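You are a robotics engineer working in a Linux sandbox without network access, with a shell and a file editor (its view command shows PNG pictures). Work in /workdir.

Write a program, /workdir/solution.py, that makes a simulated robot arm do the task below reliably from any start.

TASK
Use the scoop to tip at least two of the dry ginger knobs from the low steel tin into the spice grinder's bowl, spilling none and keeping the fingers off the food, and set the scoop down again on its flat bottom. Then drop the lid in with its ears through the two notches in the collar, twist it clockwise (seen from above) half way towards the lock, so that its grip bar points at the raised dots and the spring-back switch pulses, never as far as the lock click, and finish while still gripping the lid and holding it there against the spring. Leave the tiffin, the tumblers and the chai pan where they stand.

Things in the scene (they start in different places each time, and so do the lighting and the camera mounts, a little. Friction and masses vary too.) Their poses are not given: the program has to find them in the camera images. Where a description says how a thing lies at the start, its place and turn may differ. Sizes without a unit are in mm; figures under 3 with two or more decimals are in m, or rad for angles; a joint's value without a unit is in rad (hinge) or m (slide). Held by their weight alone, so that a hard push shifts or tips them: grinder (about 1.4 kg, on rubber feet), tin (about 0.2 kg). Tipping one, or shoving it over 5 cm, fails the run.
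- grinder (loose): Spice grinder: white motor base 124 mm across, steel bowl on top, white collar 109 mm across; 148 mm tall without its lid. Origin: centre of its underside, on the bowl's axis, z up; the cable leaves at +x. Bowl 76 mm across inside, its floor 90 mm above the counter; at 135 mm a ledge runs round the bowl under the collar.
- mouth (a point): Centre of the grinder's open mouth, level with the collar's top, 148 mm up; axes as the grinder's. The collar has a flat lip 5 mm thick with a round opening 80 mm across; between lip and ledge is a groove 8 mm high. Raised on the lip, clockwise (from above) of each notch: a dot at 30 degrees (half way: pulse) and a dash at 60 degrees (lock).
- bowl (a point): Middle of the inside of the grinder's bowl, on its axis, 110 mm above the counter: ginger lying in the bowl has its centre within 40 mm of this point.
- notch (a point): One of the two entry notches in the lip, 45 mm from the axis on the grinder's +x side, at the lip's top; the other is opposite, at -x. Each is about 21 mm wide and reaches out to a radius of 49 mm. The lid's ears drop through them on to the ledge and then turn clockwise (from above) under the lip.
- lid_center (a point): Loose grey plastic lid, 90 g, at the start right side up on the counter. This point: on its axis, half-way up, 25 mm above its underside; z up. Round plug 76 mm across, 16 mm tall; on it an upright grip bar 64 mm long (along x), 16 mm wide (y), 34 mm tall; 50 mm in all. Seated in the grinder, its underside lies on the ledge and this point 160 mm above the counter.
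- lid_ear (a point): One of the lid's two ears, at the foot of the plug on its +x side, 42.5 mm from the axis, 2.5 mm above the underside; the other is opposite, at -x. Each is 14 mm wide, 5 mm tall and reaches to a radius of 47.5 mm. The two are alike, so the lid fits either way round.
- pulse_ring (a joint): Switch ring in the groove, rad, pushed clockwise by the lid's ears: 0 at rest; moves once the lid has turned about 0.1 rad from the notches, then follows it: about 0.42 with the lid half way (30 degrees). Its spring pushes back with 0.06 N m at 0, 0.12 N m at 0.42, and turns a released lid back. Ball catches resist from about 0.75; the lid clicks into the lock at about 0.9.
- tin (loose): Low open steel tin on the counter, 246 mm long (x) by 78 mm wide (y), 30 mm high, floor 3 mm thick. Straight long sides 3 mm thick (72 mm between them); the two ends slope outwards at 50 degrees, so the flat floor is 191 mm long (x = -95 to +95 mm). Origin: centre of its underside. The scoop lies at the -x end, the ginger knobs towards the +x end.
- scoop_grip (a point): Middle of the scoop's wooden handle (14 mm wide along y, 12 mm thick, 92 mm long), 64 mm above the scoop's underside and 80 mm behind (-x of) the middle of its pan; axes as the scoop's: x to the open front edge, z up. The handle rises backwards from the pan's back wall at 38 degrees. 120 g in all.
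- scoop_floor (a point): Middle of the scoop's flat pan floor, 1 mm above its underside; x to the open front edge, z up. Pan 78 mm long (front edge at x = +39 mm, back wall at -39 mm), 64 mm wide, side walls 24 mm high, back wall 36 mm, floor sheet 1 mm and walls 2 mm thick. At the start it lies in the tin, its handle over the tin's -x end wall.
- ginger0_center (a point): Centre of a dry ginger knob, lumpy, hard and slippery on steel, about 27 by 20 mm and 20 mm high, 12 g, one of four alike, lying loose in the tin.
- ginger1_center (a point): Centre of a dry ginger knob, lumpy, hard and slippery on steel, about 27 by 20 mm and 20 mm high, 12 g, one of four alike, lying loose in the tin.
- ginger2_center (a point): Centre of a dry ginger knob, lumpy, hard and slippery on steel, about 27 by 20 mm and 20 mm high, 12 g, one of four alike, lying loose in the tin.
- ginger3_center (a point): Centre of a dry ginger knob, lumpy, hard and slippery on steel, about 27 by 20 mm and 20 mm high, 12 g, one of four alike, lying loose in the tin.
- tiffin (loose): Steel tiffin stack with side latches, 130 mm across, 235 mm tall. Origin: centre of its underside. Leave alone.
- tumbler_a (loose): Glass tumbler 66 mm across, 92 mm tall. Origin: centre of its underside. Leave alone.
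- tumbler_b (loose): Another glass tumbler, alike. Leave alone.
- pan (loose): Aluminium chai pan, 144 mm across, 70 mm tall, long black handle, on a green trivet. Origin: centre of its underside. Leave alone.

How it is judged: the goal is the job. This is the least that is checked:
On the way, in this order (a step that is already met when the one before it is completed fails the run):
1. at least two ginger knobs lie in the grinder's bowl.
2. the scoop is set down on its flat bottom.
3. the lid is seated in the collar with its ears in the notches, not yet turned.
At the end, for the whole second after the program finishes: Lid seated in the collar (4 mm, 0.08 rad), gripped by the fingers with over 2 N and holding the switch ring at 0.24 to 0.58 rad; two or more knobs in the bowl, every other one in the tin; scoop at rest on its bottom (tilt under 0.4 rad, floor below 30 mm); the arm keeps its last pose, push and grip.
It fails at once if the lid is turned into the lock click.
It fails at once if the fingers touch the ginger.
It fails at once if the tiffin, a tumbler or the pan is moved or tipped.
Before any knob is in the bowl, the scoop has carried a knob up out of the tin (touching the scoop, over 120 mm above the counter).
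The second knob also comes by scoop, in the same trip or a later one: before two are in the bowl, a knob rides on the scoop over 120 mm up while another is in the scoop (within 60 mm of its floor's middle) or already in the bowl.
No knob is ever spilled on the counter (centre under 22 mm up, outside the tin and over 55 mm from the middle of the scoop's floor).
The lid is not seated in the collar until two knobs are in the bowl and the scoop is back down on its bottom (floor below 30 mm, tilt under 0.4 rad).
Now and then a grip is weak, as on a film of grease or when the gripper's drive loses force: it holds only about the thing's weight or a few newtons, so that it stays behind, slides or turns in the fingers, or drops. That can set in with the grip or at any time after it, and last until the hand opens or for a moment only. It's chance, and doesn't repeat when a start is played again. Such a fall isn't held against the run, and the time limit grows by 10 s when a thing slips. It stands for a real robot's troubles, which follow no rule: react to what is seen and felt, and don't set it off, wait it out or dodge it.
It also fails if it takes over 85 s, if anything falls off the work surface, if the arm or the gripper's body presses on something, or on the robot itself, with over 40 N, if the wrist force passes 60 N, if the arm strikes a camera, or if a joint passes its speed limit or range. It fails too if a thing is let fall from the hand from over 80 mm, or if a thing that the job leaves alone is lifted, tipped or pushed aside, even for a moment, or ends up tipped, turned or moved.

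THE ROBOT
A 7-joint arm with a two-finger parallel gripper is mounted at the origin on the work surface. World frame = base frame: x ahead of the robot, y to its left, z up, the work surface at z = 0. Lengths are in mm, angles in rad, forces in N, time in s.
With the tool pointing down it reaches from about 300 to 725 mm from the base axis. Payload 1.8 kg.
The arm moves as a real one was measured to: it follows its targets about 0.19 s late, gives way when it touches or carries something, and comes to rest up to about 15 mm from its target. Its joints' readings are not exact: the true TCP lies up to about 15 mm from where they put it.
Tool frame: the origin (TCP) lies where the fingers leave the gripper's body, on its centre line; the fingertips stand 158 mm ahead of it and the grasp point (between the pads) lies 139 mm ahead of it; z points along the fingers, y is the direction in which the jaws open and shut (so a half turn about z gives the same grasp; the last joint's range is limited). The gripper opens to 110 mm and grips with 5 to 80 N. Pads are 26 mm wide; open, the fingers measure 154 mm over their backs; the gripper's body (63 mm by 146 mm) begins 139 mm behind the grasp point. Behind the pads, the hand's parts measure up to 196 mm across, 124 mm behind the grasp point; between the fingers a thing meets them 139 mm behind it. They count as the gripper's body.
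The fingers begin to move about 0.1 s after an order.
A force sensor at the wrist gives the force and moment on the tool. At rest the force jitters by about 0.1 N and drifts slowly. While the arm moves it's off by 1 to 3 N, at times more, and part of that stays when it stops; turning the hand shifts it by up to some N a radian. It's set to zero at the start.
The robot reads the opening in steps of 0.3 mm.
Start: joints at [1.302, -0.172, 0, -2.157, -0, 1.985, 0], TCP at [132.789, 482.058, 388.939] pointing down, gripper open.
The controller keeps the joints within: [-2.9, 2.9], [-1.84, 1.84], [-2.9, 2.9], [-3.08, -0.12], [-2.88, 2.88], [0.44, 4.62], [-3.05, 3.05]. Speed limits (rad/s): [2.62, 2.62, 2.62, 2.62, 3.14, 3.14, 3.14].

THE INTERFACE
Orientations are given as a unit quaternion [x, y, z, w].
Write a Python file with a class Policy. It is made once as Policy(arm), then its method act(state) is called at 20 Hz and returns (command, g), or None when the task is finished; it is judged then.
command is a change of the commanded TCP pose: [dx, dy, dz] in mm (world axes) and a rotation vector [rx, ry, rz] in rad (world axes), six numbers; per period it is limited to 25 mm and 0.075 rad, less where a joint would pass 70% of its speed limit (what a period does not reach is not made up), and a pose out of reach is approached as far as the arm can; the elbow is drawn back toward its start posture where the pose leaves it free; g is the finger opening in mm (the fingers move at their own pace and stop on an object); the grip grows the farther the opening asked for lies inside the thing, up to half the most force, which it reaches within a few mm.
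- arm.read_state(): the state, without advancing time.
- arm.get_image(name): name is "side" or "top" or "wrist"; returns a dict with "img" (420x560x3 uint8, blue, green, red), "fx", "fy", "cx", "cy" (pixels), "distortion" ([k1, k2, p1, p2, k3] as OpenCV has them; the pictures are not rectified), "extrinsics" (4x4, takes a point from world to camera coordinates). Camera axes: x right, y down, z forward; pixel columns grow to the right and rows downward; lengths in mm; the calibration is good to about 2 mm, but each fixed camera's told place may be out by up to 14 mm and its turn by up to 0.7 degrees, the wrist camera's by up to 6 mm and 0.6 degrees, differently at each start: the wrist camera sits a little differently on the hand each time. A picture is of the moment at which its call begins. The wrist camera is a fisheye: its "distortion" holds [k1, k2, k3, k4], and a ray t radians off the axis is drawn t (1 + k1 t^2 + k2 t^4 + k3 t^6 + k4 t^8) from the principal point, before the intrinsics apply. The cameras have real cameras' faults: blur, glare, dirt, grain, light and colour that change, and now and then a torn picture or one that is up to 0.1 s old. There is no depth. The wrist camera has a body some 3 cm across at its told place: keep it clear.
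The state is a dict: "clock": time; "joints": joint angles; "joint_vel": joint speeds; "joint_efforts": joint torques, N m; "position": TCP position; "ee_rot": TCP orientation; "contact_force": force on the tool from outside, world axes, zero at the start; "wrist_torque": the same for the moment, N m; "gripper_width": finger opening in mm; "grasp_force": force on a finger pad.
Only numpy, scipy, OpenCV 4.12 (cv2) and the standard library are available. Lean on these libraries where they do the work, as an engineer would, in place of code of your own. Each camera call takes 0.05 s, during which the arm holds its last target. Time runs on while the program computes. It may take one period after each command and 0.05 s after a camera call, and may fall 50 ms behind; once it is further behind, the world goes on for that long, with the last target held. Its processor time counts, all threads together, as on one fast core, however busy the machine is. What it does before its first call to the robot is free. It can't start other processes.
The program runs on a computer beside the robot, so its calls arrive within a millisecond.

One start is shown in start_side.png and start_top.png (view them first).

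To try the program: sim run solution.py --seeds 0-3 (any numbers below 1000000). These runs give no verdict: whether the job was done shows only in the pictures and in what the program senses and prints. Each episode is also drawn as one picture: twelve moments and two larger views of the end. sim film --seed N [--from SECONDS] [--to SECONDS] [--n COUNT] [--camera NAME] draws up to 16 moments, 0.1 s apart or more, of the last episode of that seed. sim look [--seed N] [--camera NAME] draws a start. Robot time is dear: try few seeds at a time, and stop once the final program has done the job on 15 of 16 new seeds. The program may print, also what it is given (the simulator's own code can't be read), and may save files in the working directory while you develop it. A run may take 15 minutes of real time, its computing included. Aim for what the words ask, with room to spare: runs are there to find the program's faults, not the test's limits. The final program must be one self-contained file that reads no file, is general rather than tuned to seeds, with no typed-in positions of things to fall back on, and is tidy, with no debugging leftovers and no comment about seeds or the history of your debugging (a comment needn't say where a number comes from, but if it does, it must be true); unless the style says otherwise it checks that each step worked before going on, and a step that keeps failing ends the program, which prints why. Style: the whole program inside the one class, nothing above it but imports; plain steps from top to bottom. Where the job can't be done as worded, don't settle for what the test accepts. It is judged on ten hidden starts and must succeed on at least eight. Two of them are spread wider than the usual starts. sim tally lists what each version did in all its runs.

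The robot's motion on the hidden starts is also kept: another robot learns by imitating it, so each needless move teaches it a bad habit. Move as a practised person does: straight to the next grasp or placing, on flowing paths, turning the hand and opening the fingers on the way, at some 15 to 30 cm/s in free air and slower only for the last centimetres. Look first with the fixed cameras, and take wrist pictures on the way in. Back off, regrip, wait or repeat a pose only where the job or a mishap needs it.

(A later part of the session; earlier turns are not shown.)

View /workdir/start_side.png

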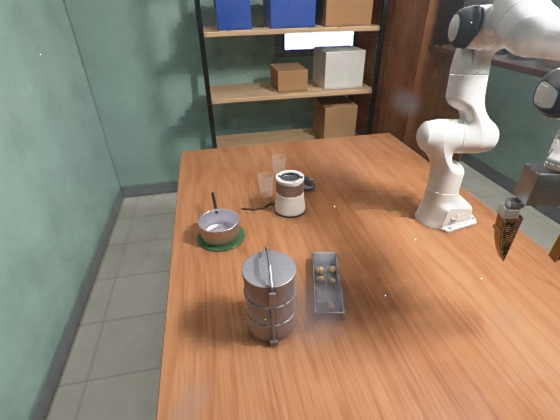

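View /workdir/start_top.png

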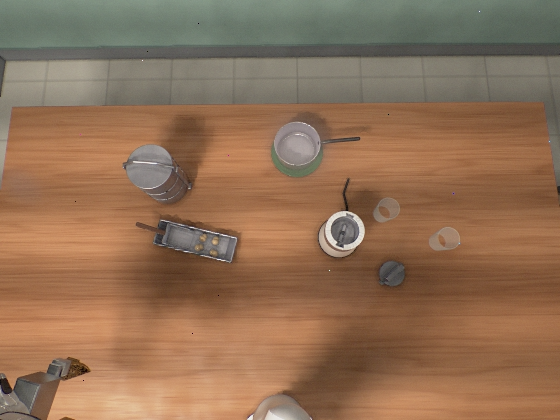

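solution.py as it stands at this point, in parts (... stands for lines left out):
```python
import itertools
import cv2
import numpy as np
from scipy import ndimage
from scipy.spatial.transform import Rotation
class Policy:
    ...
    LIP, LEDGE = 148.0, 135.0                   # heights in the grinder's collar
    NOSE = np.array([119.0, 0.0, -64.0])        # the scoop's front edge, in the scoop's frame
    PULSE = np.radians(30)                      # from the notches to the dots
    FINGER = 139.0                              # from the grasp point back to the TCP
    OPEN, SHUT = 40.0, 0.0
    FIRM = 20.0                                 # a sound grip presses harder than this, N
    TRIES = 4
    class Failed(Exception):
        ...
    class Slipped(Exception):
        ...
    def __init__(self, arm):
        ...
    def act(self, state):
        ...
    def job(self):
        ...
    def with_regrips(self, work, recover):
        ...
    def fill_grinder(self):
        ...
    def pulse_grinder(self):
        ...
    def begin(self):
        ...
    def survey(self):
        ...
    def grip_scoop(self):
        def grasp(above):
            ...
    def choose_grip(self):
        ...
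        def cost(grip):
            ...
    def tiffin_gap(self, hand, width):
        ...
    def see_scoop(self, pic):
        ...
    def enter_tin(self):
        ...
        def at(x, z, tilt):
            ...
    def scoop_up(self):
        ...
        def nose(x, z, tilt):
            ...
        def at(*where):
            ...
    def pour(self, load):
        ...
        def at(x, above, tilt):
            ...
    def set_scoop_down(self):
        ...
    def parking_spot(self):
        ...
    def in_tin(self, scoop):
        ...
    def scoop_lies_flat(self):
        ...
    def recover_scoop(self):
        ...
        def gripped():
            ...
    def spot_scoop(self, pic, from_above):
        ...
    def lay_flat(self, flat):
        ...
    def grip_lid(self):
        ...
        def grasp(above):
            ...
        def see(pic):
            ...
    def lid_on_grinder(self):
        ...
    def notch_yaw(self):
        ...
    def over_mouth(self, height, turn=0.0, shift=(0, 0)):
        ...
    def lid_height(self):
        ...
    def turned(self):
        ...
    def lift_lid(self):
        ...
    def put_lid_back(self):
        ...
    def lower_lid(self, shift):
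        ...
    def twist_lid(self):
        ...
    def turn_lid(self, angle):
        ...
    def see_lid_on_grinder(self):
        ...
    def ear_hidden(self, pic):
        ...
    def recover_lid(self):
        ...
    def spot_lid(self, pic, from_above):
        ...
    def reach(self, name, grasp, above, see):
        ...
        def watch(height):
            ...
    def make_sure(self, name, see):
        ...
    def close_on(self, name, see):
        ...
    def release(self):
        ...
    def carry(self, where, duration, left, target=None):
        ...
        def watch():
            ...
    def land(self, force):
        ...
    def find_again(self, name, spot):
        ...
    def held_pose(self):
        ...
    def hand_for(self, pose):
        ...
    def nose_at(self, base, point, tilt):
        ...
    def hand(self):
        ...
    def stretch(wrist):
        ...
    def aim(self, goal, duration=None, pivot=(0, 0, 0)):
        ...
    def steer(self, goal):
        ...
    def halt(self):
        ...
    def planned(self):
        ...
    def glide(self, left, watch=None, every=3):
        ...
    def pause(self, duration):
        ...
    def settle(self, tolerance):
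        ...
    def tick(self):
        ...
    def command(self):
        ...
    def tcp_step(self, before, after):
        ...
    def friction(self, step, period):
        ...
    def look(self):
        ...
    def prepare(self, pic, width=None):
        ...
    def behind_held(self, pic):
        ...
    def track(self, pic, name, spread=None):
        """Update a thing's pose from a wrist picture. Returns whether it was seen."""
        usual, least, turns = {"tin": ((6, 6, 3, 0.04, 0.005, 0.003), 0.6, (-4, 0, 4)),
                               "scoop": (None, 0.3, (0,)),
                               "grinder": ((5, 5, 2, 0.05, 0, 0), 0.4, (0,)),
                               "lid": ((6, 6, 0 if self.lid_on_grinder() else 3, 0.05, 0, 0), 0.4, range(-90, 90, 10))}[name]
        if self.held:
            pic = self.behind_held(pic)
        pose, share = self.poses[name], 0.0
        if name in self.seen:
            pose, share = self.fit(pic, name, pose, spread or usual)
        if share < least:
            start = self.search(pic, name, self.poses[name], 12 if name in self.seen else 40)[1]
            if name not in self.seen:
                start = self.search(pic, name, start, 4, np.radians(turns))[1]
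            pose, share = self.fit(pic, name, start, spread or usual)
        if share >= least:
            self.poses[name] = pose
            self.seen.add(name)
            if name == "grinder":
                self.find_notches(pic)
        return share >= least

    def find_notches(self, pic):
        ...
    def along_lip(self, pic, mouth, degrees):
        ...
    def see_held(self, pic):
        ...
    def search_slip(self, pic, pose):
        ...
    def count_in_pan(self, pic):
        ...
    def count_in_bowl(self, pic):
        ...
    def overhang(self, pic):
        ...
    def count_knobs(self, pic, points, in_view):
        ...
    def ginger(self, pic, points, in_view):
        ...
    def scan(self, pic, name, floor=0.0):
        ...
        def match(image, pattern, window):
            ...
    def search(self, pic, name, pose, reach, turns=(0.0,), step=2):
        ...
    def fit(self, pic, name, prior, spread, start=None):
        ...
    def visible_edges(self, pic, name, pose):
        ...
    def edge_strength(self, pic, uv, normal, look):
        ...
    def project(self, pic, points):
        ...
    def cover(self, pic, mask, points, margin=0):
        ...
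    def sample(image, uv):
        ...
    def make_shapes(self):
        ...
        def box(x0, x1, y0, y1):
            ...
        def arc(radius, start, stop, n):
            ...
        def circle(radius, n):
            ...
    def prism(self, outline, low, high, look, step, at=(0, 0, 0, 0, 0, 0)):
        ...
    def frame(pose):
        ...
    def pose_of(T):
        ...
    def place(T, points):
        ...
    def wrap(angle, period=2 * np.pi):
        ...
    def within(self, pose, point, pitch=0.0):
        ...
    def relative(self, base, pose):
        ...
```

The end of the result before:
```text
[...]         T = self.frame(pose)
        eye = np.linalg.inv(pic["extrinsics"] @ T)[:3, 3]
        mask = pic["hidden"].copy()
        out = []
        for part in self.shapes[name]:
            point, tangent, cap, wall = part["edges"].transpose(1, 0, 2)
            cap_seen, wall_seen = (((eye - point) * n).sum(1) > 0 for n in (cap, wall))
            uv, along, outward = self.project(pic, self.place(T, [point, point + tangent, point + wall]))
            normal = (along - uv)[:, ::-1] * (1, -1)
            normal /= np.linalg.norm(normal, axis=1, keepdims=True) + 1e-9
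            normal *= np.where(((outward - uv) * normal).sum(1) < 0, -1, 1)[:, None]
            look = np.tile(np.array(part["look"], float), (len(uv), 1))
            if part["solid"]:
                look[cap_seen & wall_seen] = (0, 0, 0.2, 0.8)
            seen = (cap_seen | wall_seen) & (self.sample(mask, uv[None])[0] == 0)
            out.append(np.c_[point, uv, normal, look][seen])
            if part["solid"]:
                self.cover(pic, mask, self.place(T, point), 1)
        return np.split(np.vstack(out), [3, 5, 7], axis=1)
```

```bash
cd /workdir; python3 - <<'E'
s=open('solution.py').read()
a='''        usual, least, turns = {"tin": ((6, 6, 3, 0.04, 0.005, 0.003), 0.6, (-4, 0, 4)),
                               "scoop": (None, 0.3, (0,)),
                               "grinder": ((5, 5, 2, 0.05, 0, 0), 0.4, (0,)),
                               "lid": ((6, 6, 0 if self.lid_on_grinder() else 3, 0.05, 0, 0), 0.4, range(-90, 90, 10))}[name]
'''
b='''        usual, least, turns = {
            "tin": ((6, 6, 3, 0.04, 0.005, 0.003), 0.6, (-4, 0, 4)),
            "scoop": (None, 0.3, (0,)),
            "grinder": ((5, 5, 2, 0.05, 0, 0), 0.4, (0,)),
            "lid": ((6, 6, 0 if self.lid_on_grinder() else 3, 0.05, 0, 0), 0.4, range(-90, 90, 10))}[name]
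'''
assert a in s
open('solution.py','w').write(s.replace(a,b))
E
awk 'length>120' solution.py | wc -l; sed -n 1000,1120p solution.py; cp solution.py sol_v3.py; sim run solution.py --seeds 200-207; sim tally | tail -15
```

```text
0
                self.cover(pic, mask, self.place(T, point), 1)
        return np.split(np.vstack(out), [3, 5, 7], axis=1)

    def edge_strength(self, pic, uv, normal, look):
        """How much like its edge each pixel looks; uv is samples x tries x 2."""
        step = self.sample(pic["maps"], uv + normal[:, None]) - self.sample(pic["maps"], uv - normal[:, None])
        return np.maximum(step @ look[:, :2, None], 0)[..., 0] + (abs(step) @ look[:, 2:, None])[..., 0]

    def project(self, pic, points):
        q = self.place(pic["extrinsics"], points)
        r = np.hypot(q[..., 0], q[..., 1]) + 1e-9
        k = pic["distortion"]
        if len(k) == 4:
            t = np.arctan2(r, q[..., 2])
            scale = t * np.polyval([k[3], k[2], k[1], k[0], 1], t * t) / r
        else:
            scale = np.polyval([k[4], k[1], k[0], 1], np.minimum((r / q[..., 2]) ** 2, 1.2)) / q[..., 2]
        return q[..., :2] * scale[..., None] * (pic["fx"], pic["fy"]) + (pic["cx"], pic["cy"])

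    def cover(self, pic, mask, points, margin=0):
        hull = cv2.convexHull(np.round(self.project(pic, points)).astype(np.int32))
        cv2.fillConvexPoly(mask, hull, 1)
        if margin:
            cv2.polylines(mask, [hull], True, 1, 2 * margin)

    @staticmethod
    def sample(image, uv):
        uv = uv.astype(np.float32)
        return cv2.remap(image, uv[..., 0], uv[..., 1], cv2.INTER_LINEAR, borderMode=cv2.BORDER_REPLICATE)

    # -------------------------------------------------------------------- shapes

    def make_shapes(self):
        """Each thing as a list of parts, those that hide others first."""
        def box(x0, x1, y0, y1):
            return [(x0, y0), (x1, y0), (x1, y1), (x0, y1)]

        def arc(radius, start, stop, n):
            angles = np.linspace(start, stop, n)
            return np.c_[np.cos(angles), np.sin(angles)] * radius

        def circle(radius, n):
            return arc(radius, 0, 2 * np.pi, n + 1)[:-1]

        # How an outline shows, going outwards: weights of the rise in redness, the rise in
        # brightness, any change in redness and any change in brightness.
        grey, sheet, dark, hole = (1, 0, 0, 0.2), (1, 0, 0, 0.5), (0, 0.8, 0.5, 0.2), (0, 1, 0, 0)
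        notch = np.arcsin(10.5 / 46)
        half_mouth = np.r_[arc(49, -notch, notch, 4), arc(40, notch, np.pi - notch, 20)]
        pan = (80, 0, -64, 0, 0, 0)
        handle = self.prism(box(-40, 48, -6.7, 6.7), -5.5, 5.5, dark, 2.5, (0, 0, 0, 0, np.radians(38), 0))
        return {
            "handle": [handle],
            "tin": [self.prism(box(-123, 123, -39, 39), None, 30, grey, 6)],
            "tiffin": [self.prism(circle(65, 80), None, 195, (1, 0, 0.3, 0.4), 5)],
            "scoop": [handle,
                      self.prism([(39, -29), (39, 29)], None, 1, sheet, 2.5, pan),
                      self.prism([(-39, 32), (-39, -32)], None, 36, sheet, 3, pan),
                      self.prism([(-36, -32), (23, -32)], None, 24, sheet, 3, pan),
                      self.prism([(23, 32), (-36, 32)], None, 24, sheet, 3, pan)],
            "lid": [self.prism(box(-32, 32, -8, 8), 16, 50, sheet, 4),
                    self.prism(circle(38, 64), 0, 16, sheet, 4),
                    self.prism(box(36, 47.5, -7, 7), 0, 5, sheet, 3),
                    self.prism(box(-47.5, -36, -7, 7), 0, 5, sheet, 3)],
            "grinder": [self.prism(np.r_[half_mouth, -half_mouth], None, self.LIP, hole, 2.5),
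                        self.prism(circle(54.5, 80), 130, self.LIP, grey, 5)],
        }

    def prism(self, outline, low, high, look, step, at=(0, 0, 0, 0, 0, 0)):
        """Edge samples of an upright prism over an anticlockwise outline.

        A sample is a point, its tangent and the normals of the two faces that meet there.
        With low None only the top outline is sampled; two corners give a single edge.
        """
        outline = np.array(outline, float)
        rows = []
        for a, b in zip(outline, np.roll(outline, -1, axis=0) if len(outline) > 2 else outline[1:]):
            length = np.linalg.norm(b - a)
            tx, ty = (b - a) / length
            n = max(1, round(length / step))
            for x, y in a + np.outer((np.arange(n) + 0.5) / n, b - a):
                rows.append([[x, y, high], [tx, ty, 0], [0, 0, 1], [ty, -tx, 0]])
                if low is not None:
                    rows.append([[x, y, low], [tx, ty, 0], [0, 0, -1], [ty, -tx, 0]])
        T = self.frame(at)
        rows = np.array(rows) @ T[:3, :3].T
        rows[:, 0] += T[:3, 3]
        return {"edges": rows, "look": look, "solid": low is not None}

    # ------------------------------------------------------------------ geometry

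    @staticmethod
    def frame(pose):
        T = np.eye(4)
        T[:3, :3] = Rotation.from_euler("ZYX", pose[3:]).as_matrix()
        T[:3, 3] = pose[:3]
        return T

    @staticmethod
    def pose_of(T):
        return np.r_[T[:3, 3], Rotation.from_matrix(T[:3, :3]).as_euler("ZYX")]

    @staticmethod
    def place(T, points):
        return np.asarray(points) @ T[:3, :3].T + T[:3, 3]

    @staticmethod
    def wrap(angle, period=2 * np.pi):
        return (angle + period / 2) % period - period / 2

    def within(self, pose, point, pitch=0.0):
        """The pose at a point given in another pose's frame, pitched there."""
        return self.pose_of(self.frame(pose) @ self.frame(np.r_[point, 0, pitch, 0]))

    def relative(self, base, pose):
        return self.pose_of(np.linalg.inv(self.frame(base)) @ self.frame(pose))
seed 200: ran (31.42 s, 0.53 s of it while the program computed)
  peaks (forces smoothed over 0.04 s; joint_speed as a share of its limit): {'wrist_N': 6.15, 'joint_speed': 0.39}
  printed:
    5.8 s: the grip on the scoop has gone weak
    Done: 3 knobs in the bowl, lid held at 29 degrees.
seed 201: ran (31.78 s, 0.53 s of it while the program computed)
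  peaks (forces smoothed over 0.04 s; joint_speed as a share of its limit): {'wrist_N': 7.08, 'joint_speed': 0.43}
  printed:
    Done: 3 knobs in the bowl, lid held at 29 degrees.
seed 202: ran (30.39 s, 0.54 s of it while the program computed)
  peaks (forces smoothed over 0.04 s; joint_speed as a share of its limit): {'wrist_N': 8.46, 'joint_speed': 0.41}
  printed:
    Done: 3 knobs in the bowl, lid held at 29 degrees.
seed 203: ran (31.04 s, 0.54 s of it while the program computed)
  peaks (forces smoothed over 0.04 s; joint_speed as a share of its limit): {'wrist_N': 9.73, 'joint_speed': 0.44}
  printed:
    Done: 2 knobs in the bowl, lid held at 29 degrees.
seed 204: ran (31.88 s, 0.43 s of it while the program computed)
  peaks (forces smoothed over 0.04 s; joint_speed as a share of its limit): {'wrist_N': 8.39, 'joint_speed': 0.35}
  printed:
    Done: 3 knobs in the bowl, lid held at 29 degrees.
seed 205: ran (29.47 s, 0.47 s of it while the program computed)
  peaks (forces smoothed over 0.04 s; joint_speed as a share of its limit): {'wrist_N': 8.16, 'joint_speed': 0.34}
  printed:
    Done: 4 knobs in the bowl, lid held at 30 degrees.
seed 206: ran (29.57 s, 0.47 s of it while the program computed)
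  peaks (forces smoothed over 0.04 s; joint_speed as a share of its limit): {'wrist_N': 7.19, 'joint_speed': 0.41}
  printed:
    Done: 3 knobs in the bowl, lid held at 30 degrees.
seed 207: ran (30.04 s, 0.49 s of it while the program computed)
  peaks (forces smoothed over 0.04 s; joint_speed as a share of its limit): {'wrist_N': 7.27, 'joint_speed': 0.38}
  printed:
    Done: 3 knobs in the bowl, lid held at 29 degrees.
seed 200 drawn, picture: /workdir/pics/film_89_200.png
seed 201 drawn, picture: /workdir/pics/film_89_201.png
seed 202 drawn, picture: /workdir/pics/film_89_202.png
seed 203 drawn, picture: /workdir/pics/film_89_203.png
seed 204 drawn, picture: /workdir/pics/film_89_204.png
seed 205 drawn, picture: /workdir/pics/film_89_205.png
seed 206 drawn, picture: /workdir/pics/film_89_206.png
seed 207 drawn, picture: /workdir/pics/film_89_207.png
8 run
versions 1-13: 57 runs
version 14, dev.py: 4 runs, on seeds 17,21-23; peak wrist force 8 N, highest fall 72 mm, largest shift of a thing to be left alone 0 mm
version 15, dev.py: 4 runs, on seeds 23-26; peak wrist force 7 N, highest fall 55 mm, largest shift of a thing to be left alone 0 mm
version 16, dev_c.py: 1 runs, on seeds 25; peak wrist force 6 N, highest fall 46 mm, largest shift of a thing to be left alone 0 mm
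version 17, dev_a.py: 1 runs, on seeds 23; peak wrist force 7 N, highest fall 51 mm, largest shift of a thing to be left alone 0 mm
version 18, dev_d.py: 1 runs, on seeds 26; peak wrist force 9 N, highest fall 47 mm, largest shift of a thing to be left alone 0 mm
version 19, dev_b.py: 1 runs, on seeds 24; peak wrist force 6 N, highest fall 60 mm, largest shift of a thing to be left alone 0 mm
version 20, solution.py: 8 runs, on seeds 23,100-106; peak wrist force 19 N, highest fall 71 mm, largest shift of a thing to be left alone 0 mm
version 21, dev_a.py: 1 runs, on seeds 106; peak wrist force 6 N, highest fall 56 mm, largest shift of a thing to be left alone 0 mm
version 22, dev_c.py: 1 runs, on seeds 102; peak wrist force 8 N, highest fall 48 mm, largest shift of a thing to be left alone 0 mm
version 23, dev_b.py: 1 runs, on seeds 105; peak wrist force 8 N, highest fall 70 mm, largest shift of a thing to be left alone 0 mm
version 24, dev_d.py: 1 runs, on seeds 103; peak wrist force 9 N, highest fall 49 mm, largest shift of a thing to be left alone 0 mm
version 25, solution.py as it stands: 8 runs, on seeds 200-207; peak wrist force 10 N, highest fall 66 mm, largest shift of a thing to be left alone 0 mm
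```

View /workdir/pics/film_89_200.png

View /workdir/pics/film_89_203.png

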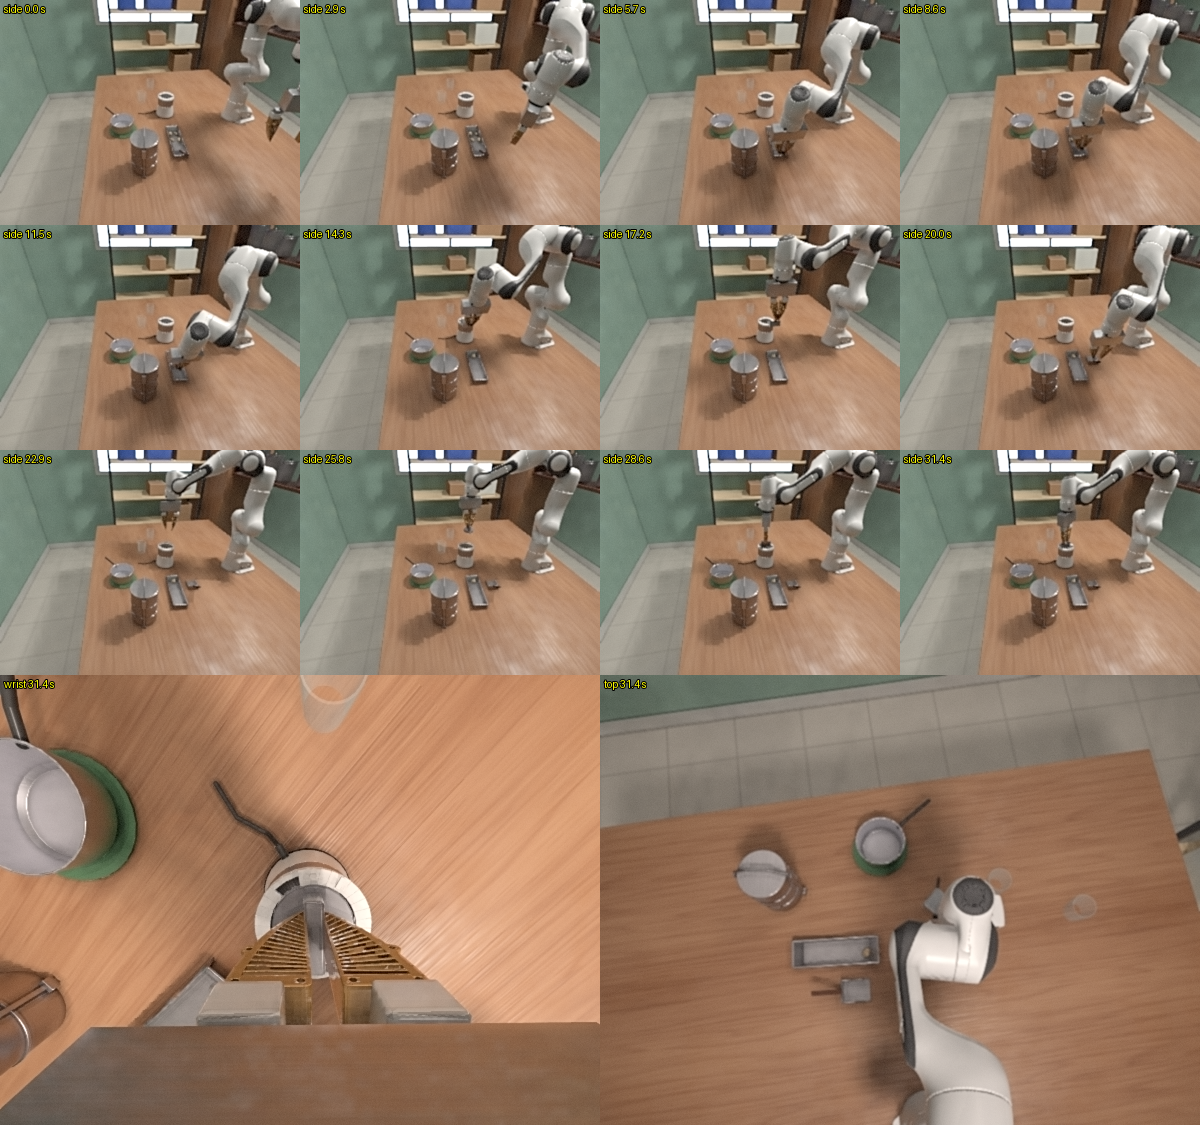

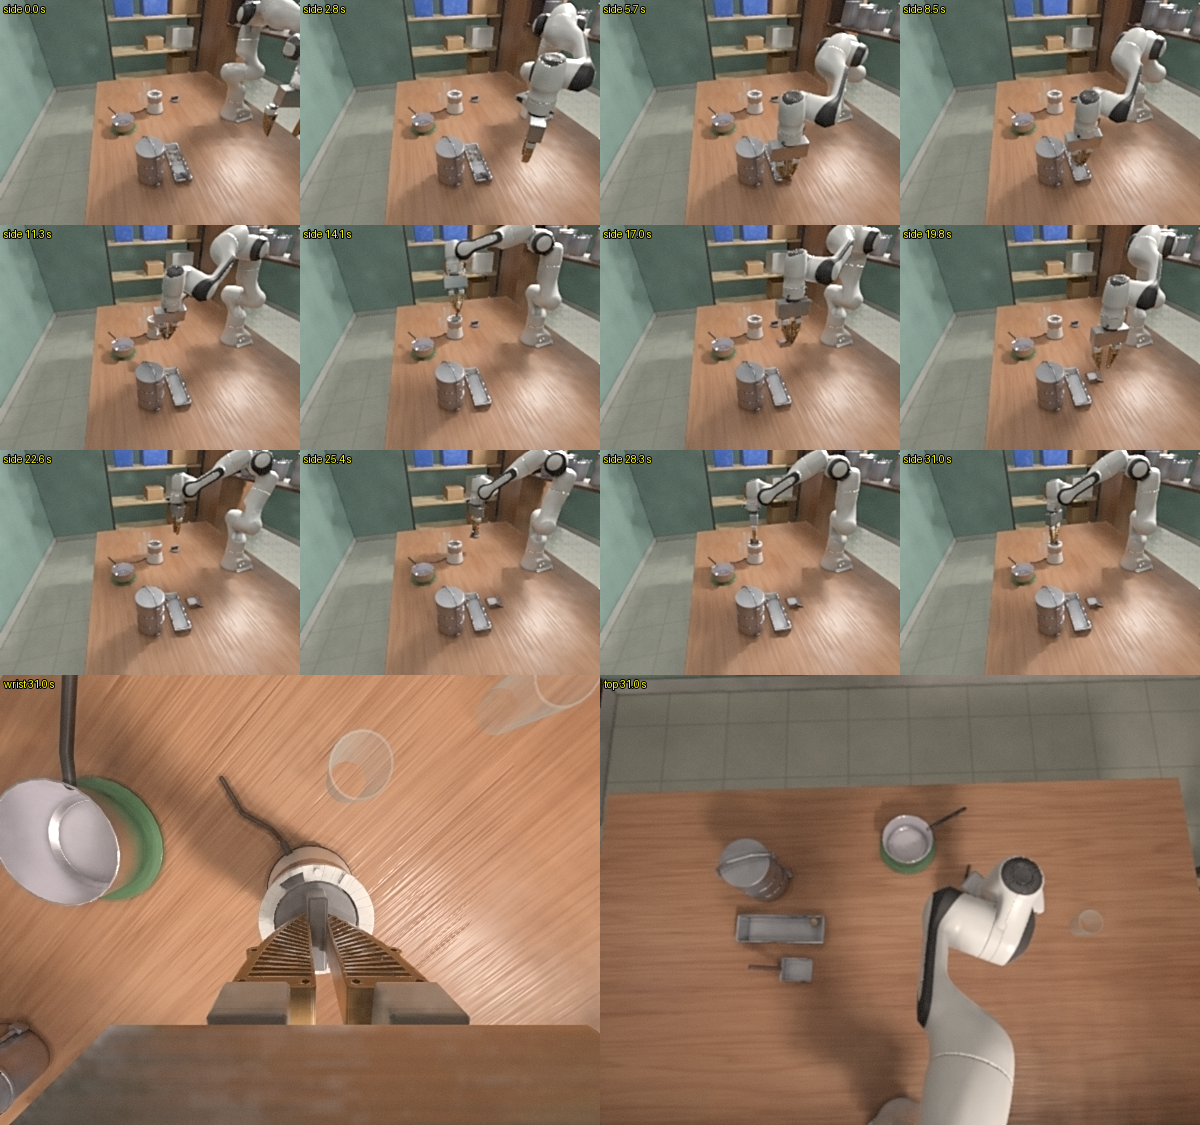

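```bash
cd /workdir; cat > ends.py <<'E'
import cv2,sys,glob,numpy as np
rows=[]
for s in sys.argv[1:]:
    f=sorted(glob.glob(f'pics/film_*_{s}.png'),key=lambda p:int(p.split('_')[1]))[-1]
    im=cv2.imread(f)
    w=cv2.resize(im[830:980,240:390],(360,360),interpolation=cv2.INTER_CUBIC)
    t=cv2.resize(im[830:1070,680:1040],(540,360),interpolation=cv2.INTER_CUBIC)
    r=np.hstack([w,t]); cv2.putText(r,s,(5,25),0,0.9,(0,255,255),2); rows.append(r)
if len(rows)%2: rows.append(0*rows[0])
cv2.imwrite('m.png',np.vstack([np.hstack(rows[i:i+2]) for i in range(0,len(rows),2)]))
E
python3 ends.py 200 201 202 203 204 205 206 207
```

View /workdir/m.png

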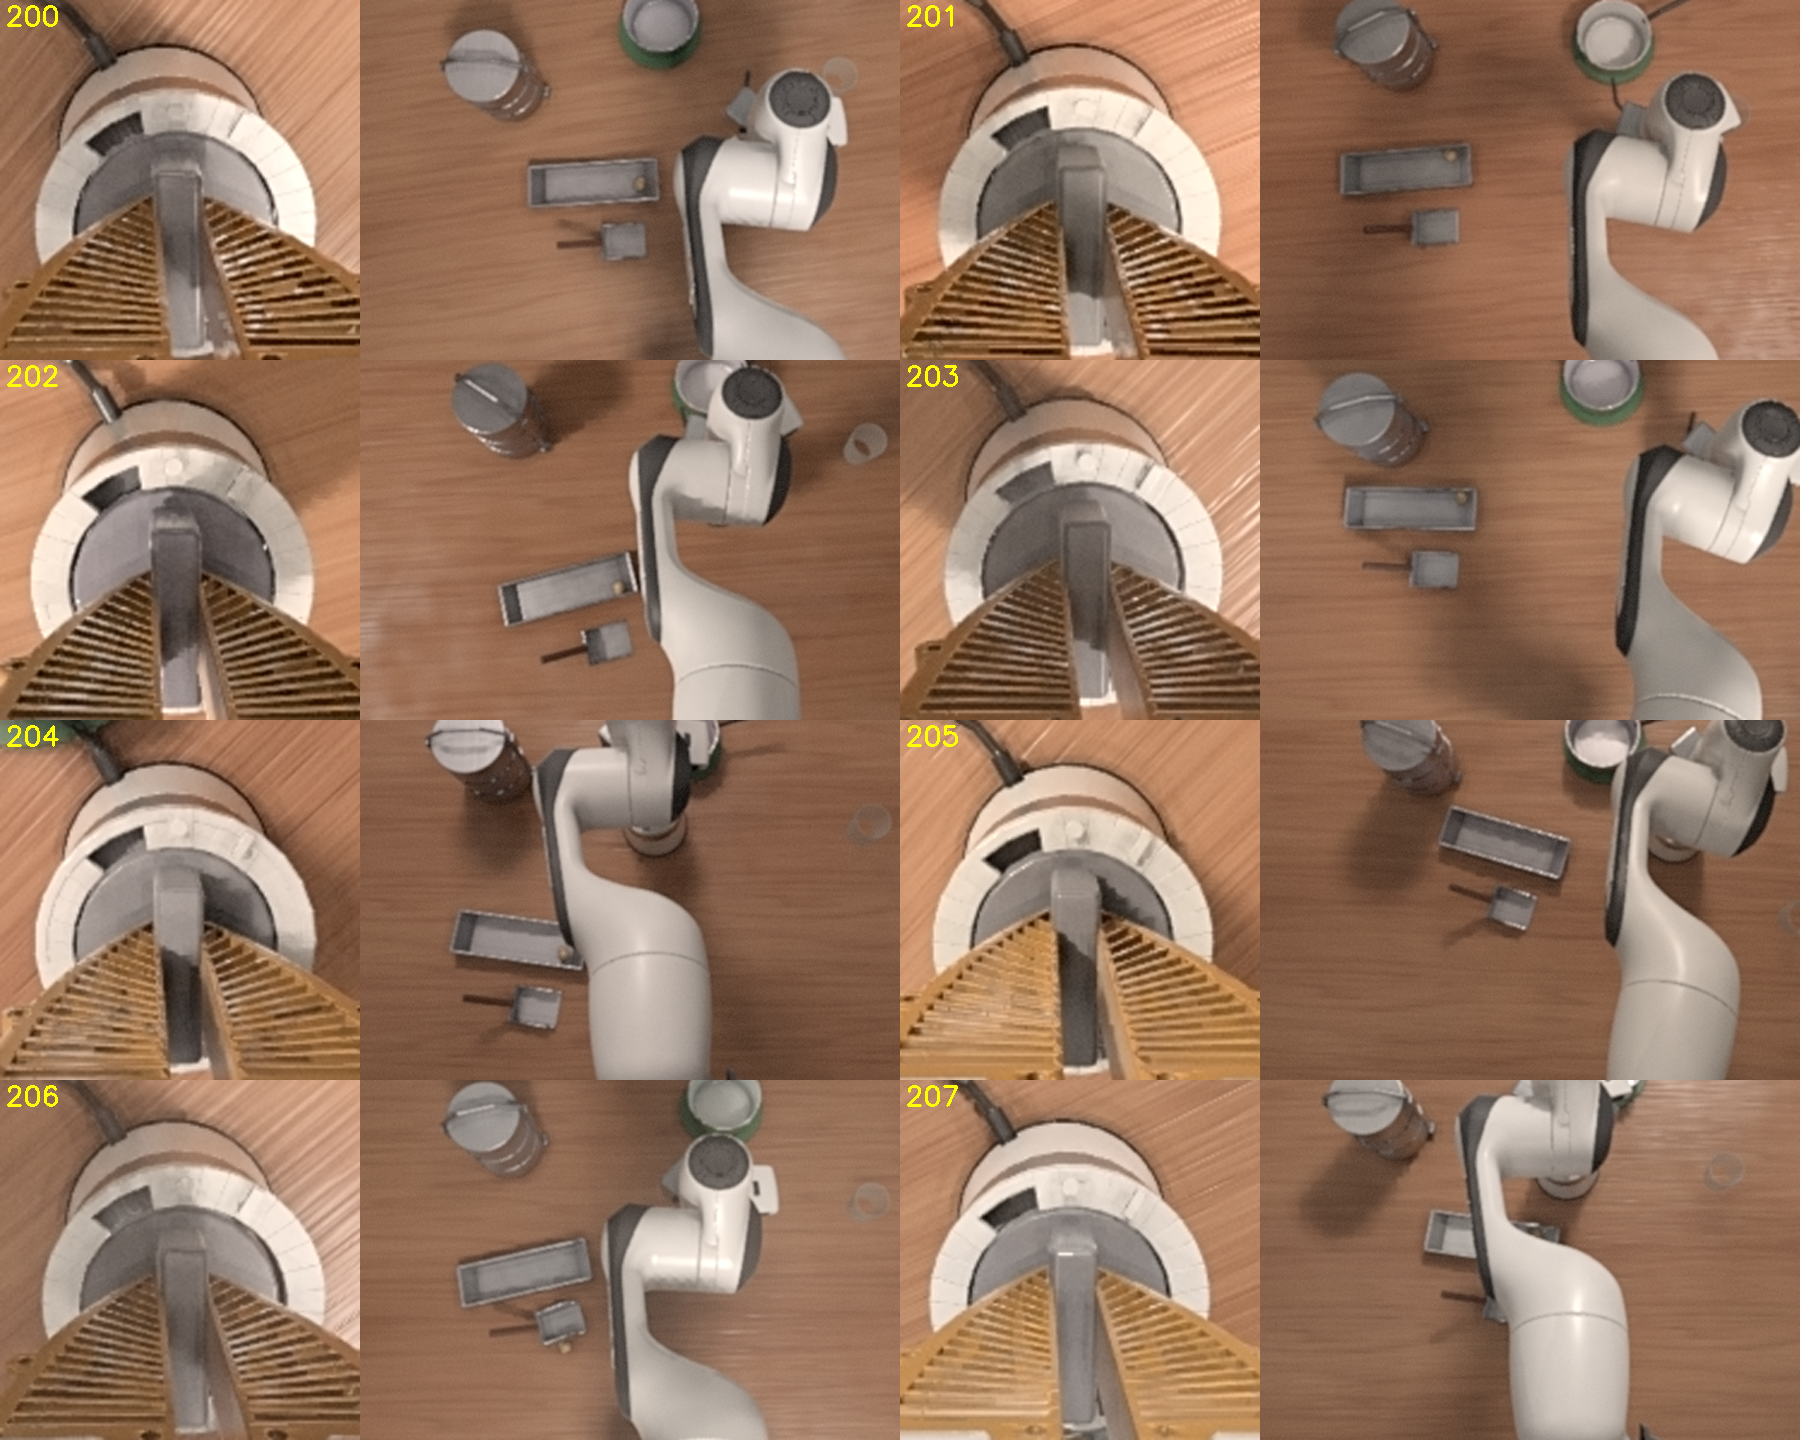

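```bash
cd /workdir; sim film --seed 206 --from 7 --to 19 --n 16 --camera wrist
```

```text
picture: /workdir/pics/part_6_206.png
```

View /workdir/pics/part_6_206.png

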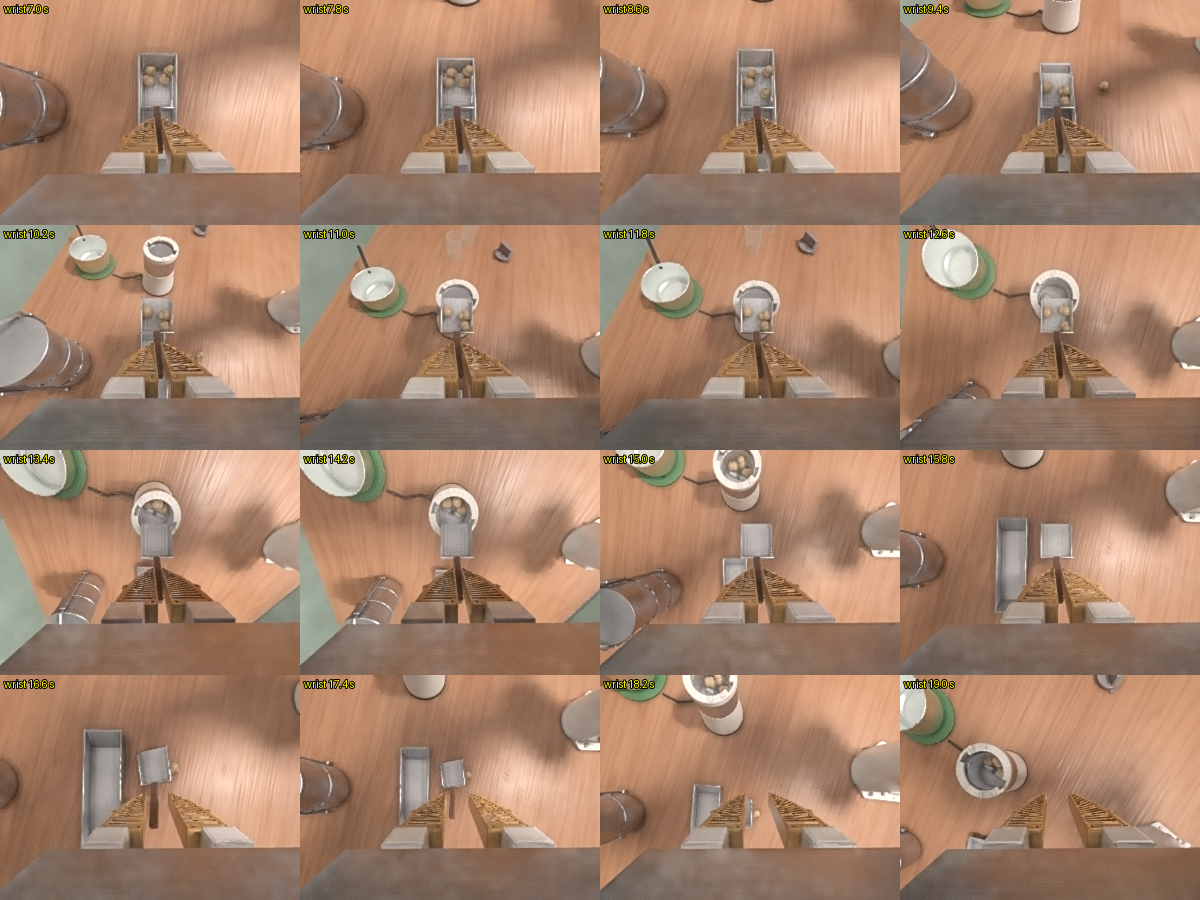

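```bash
cd /workdir; sim film --seed 206 --from 7.8 --to 9.3 --n 16 --camera wrist; python3 - <<'E'
import cv2,glob,numpy as np
f=sorted(glob.glob('pics/part_*_206.png'),key=lambda p:int(p.split('_')[1]))[-1]
im=cv2.imread(f); print(im.shape)
t=[cv2.resize(im[r*225+35:r*225+130,c*300+115:c*300+210],(380,380),interpolation=cv2.INTER_CUBIC) for r in range(4) for c in range(4)]
cv2.imwrite('m.png',np.vstack([np.hstack(t[i:i+4]) for i in range(0,16,4)]))
E
```

View /workdir/m.png

```text
picture: /workdir/pics/part_7_206.png
(900, 1200, 3)
```

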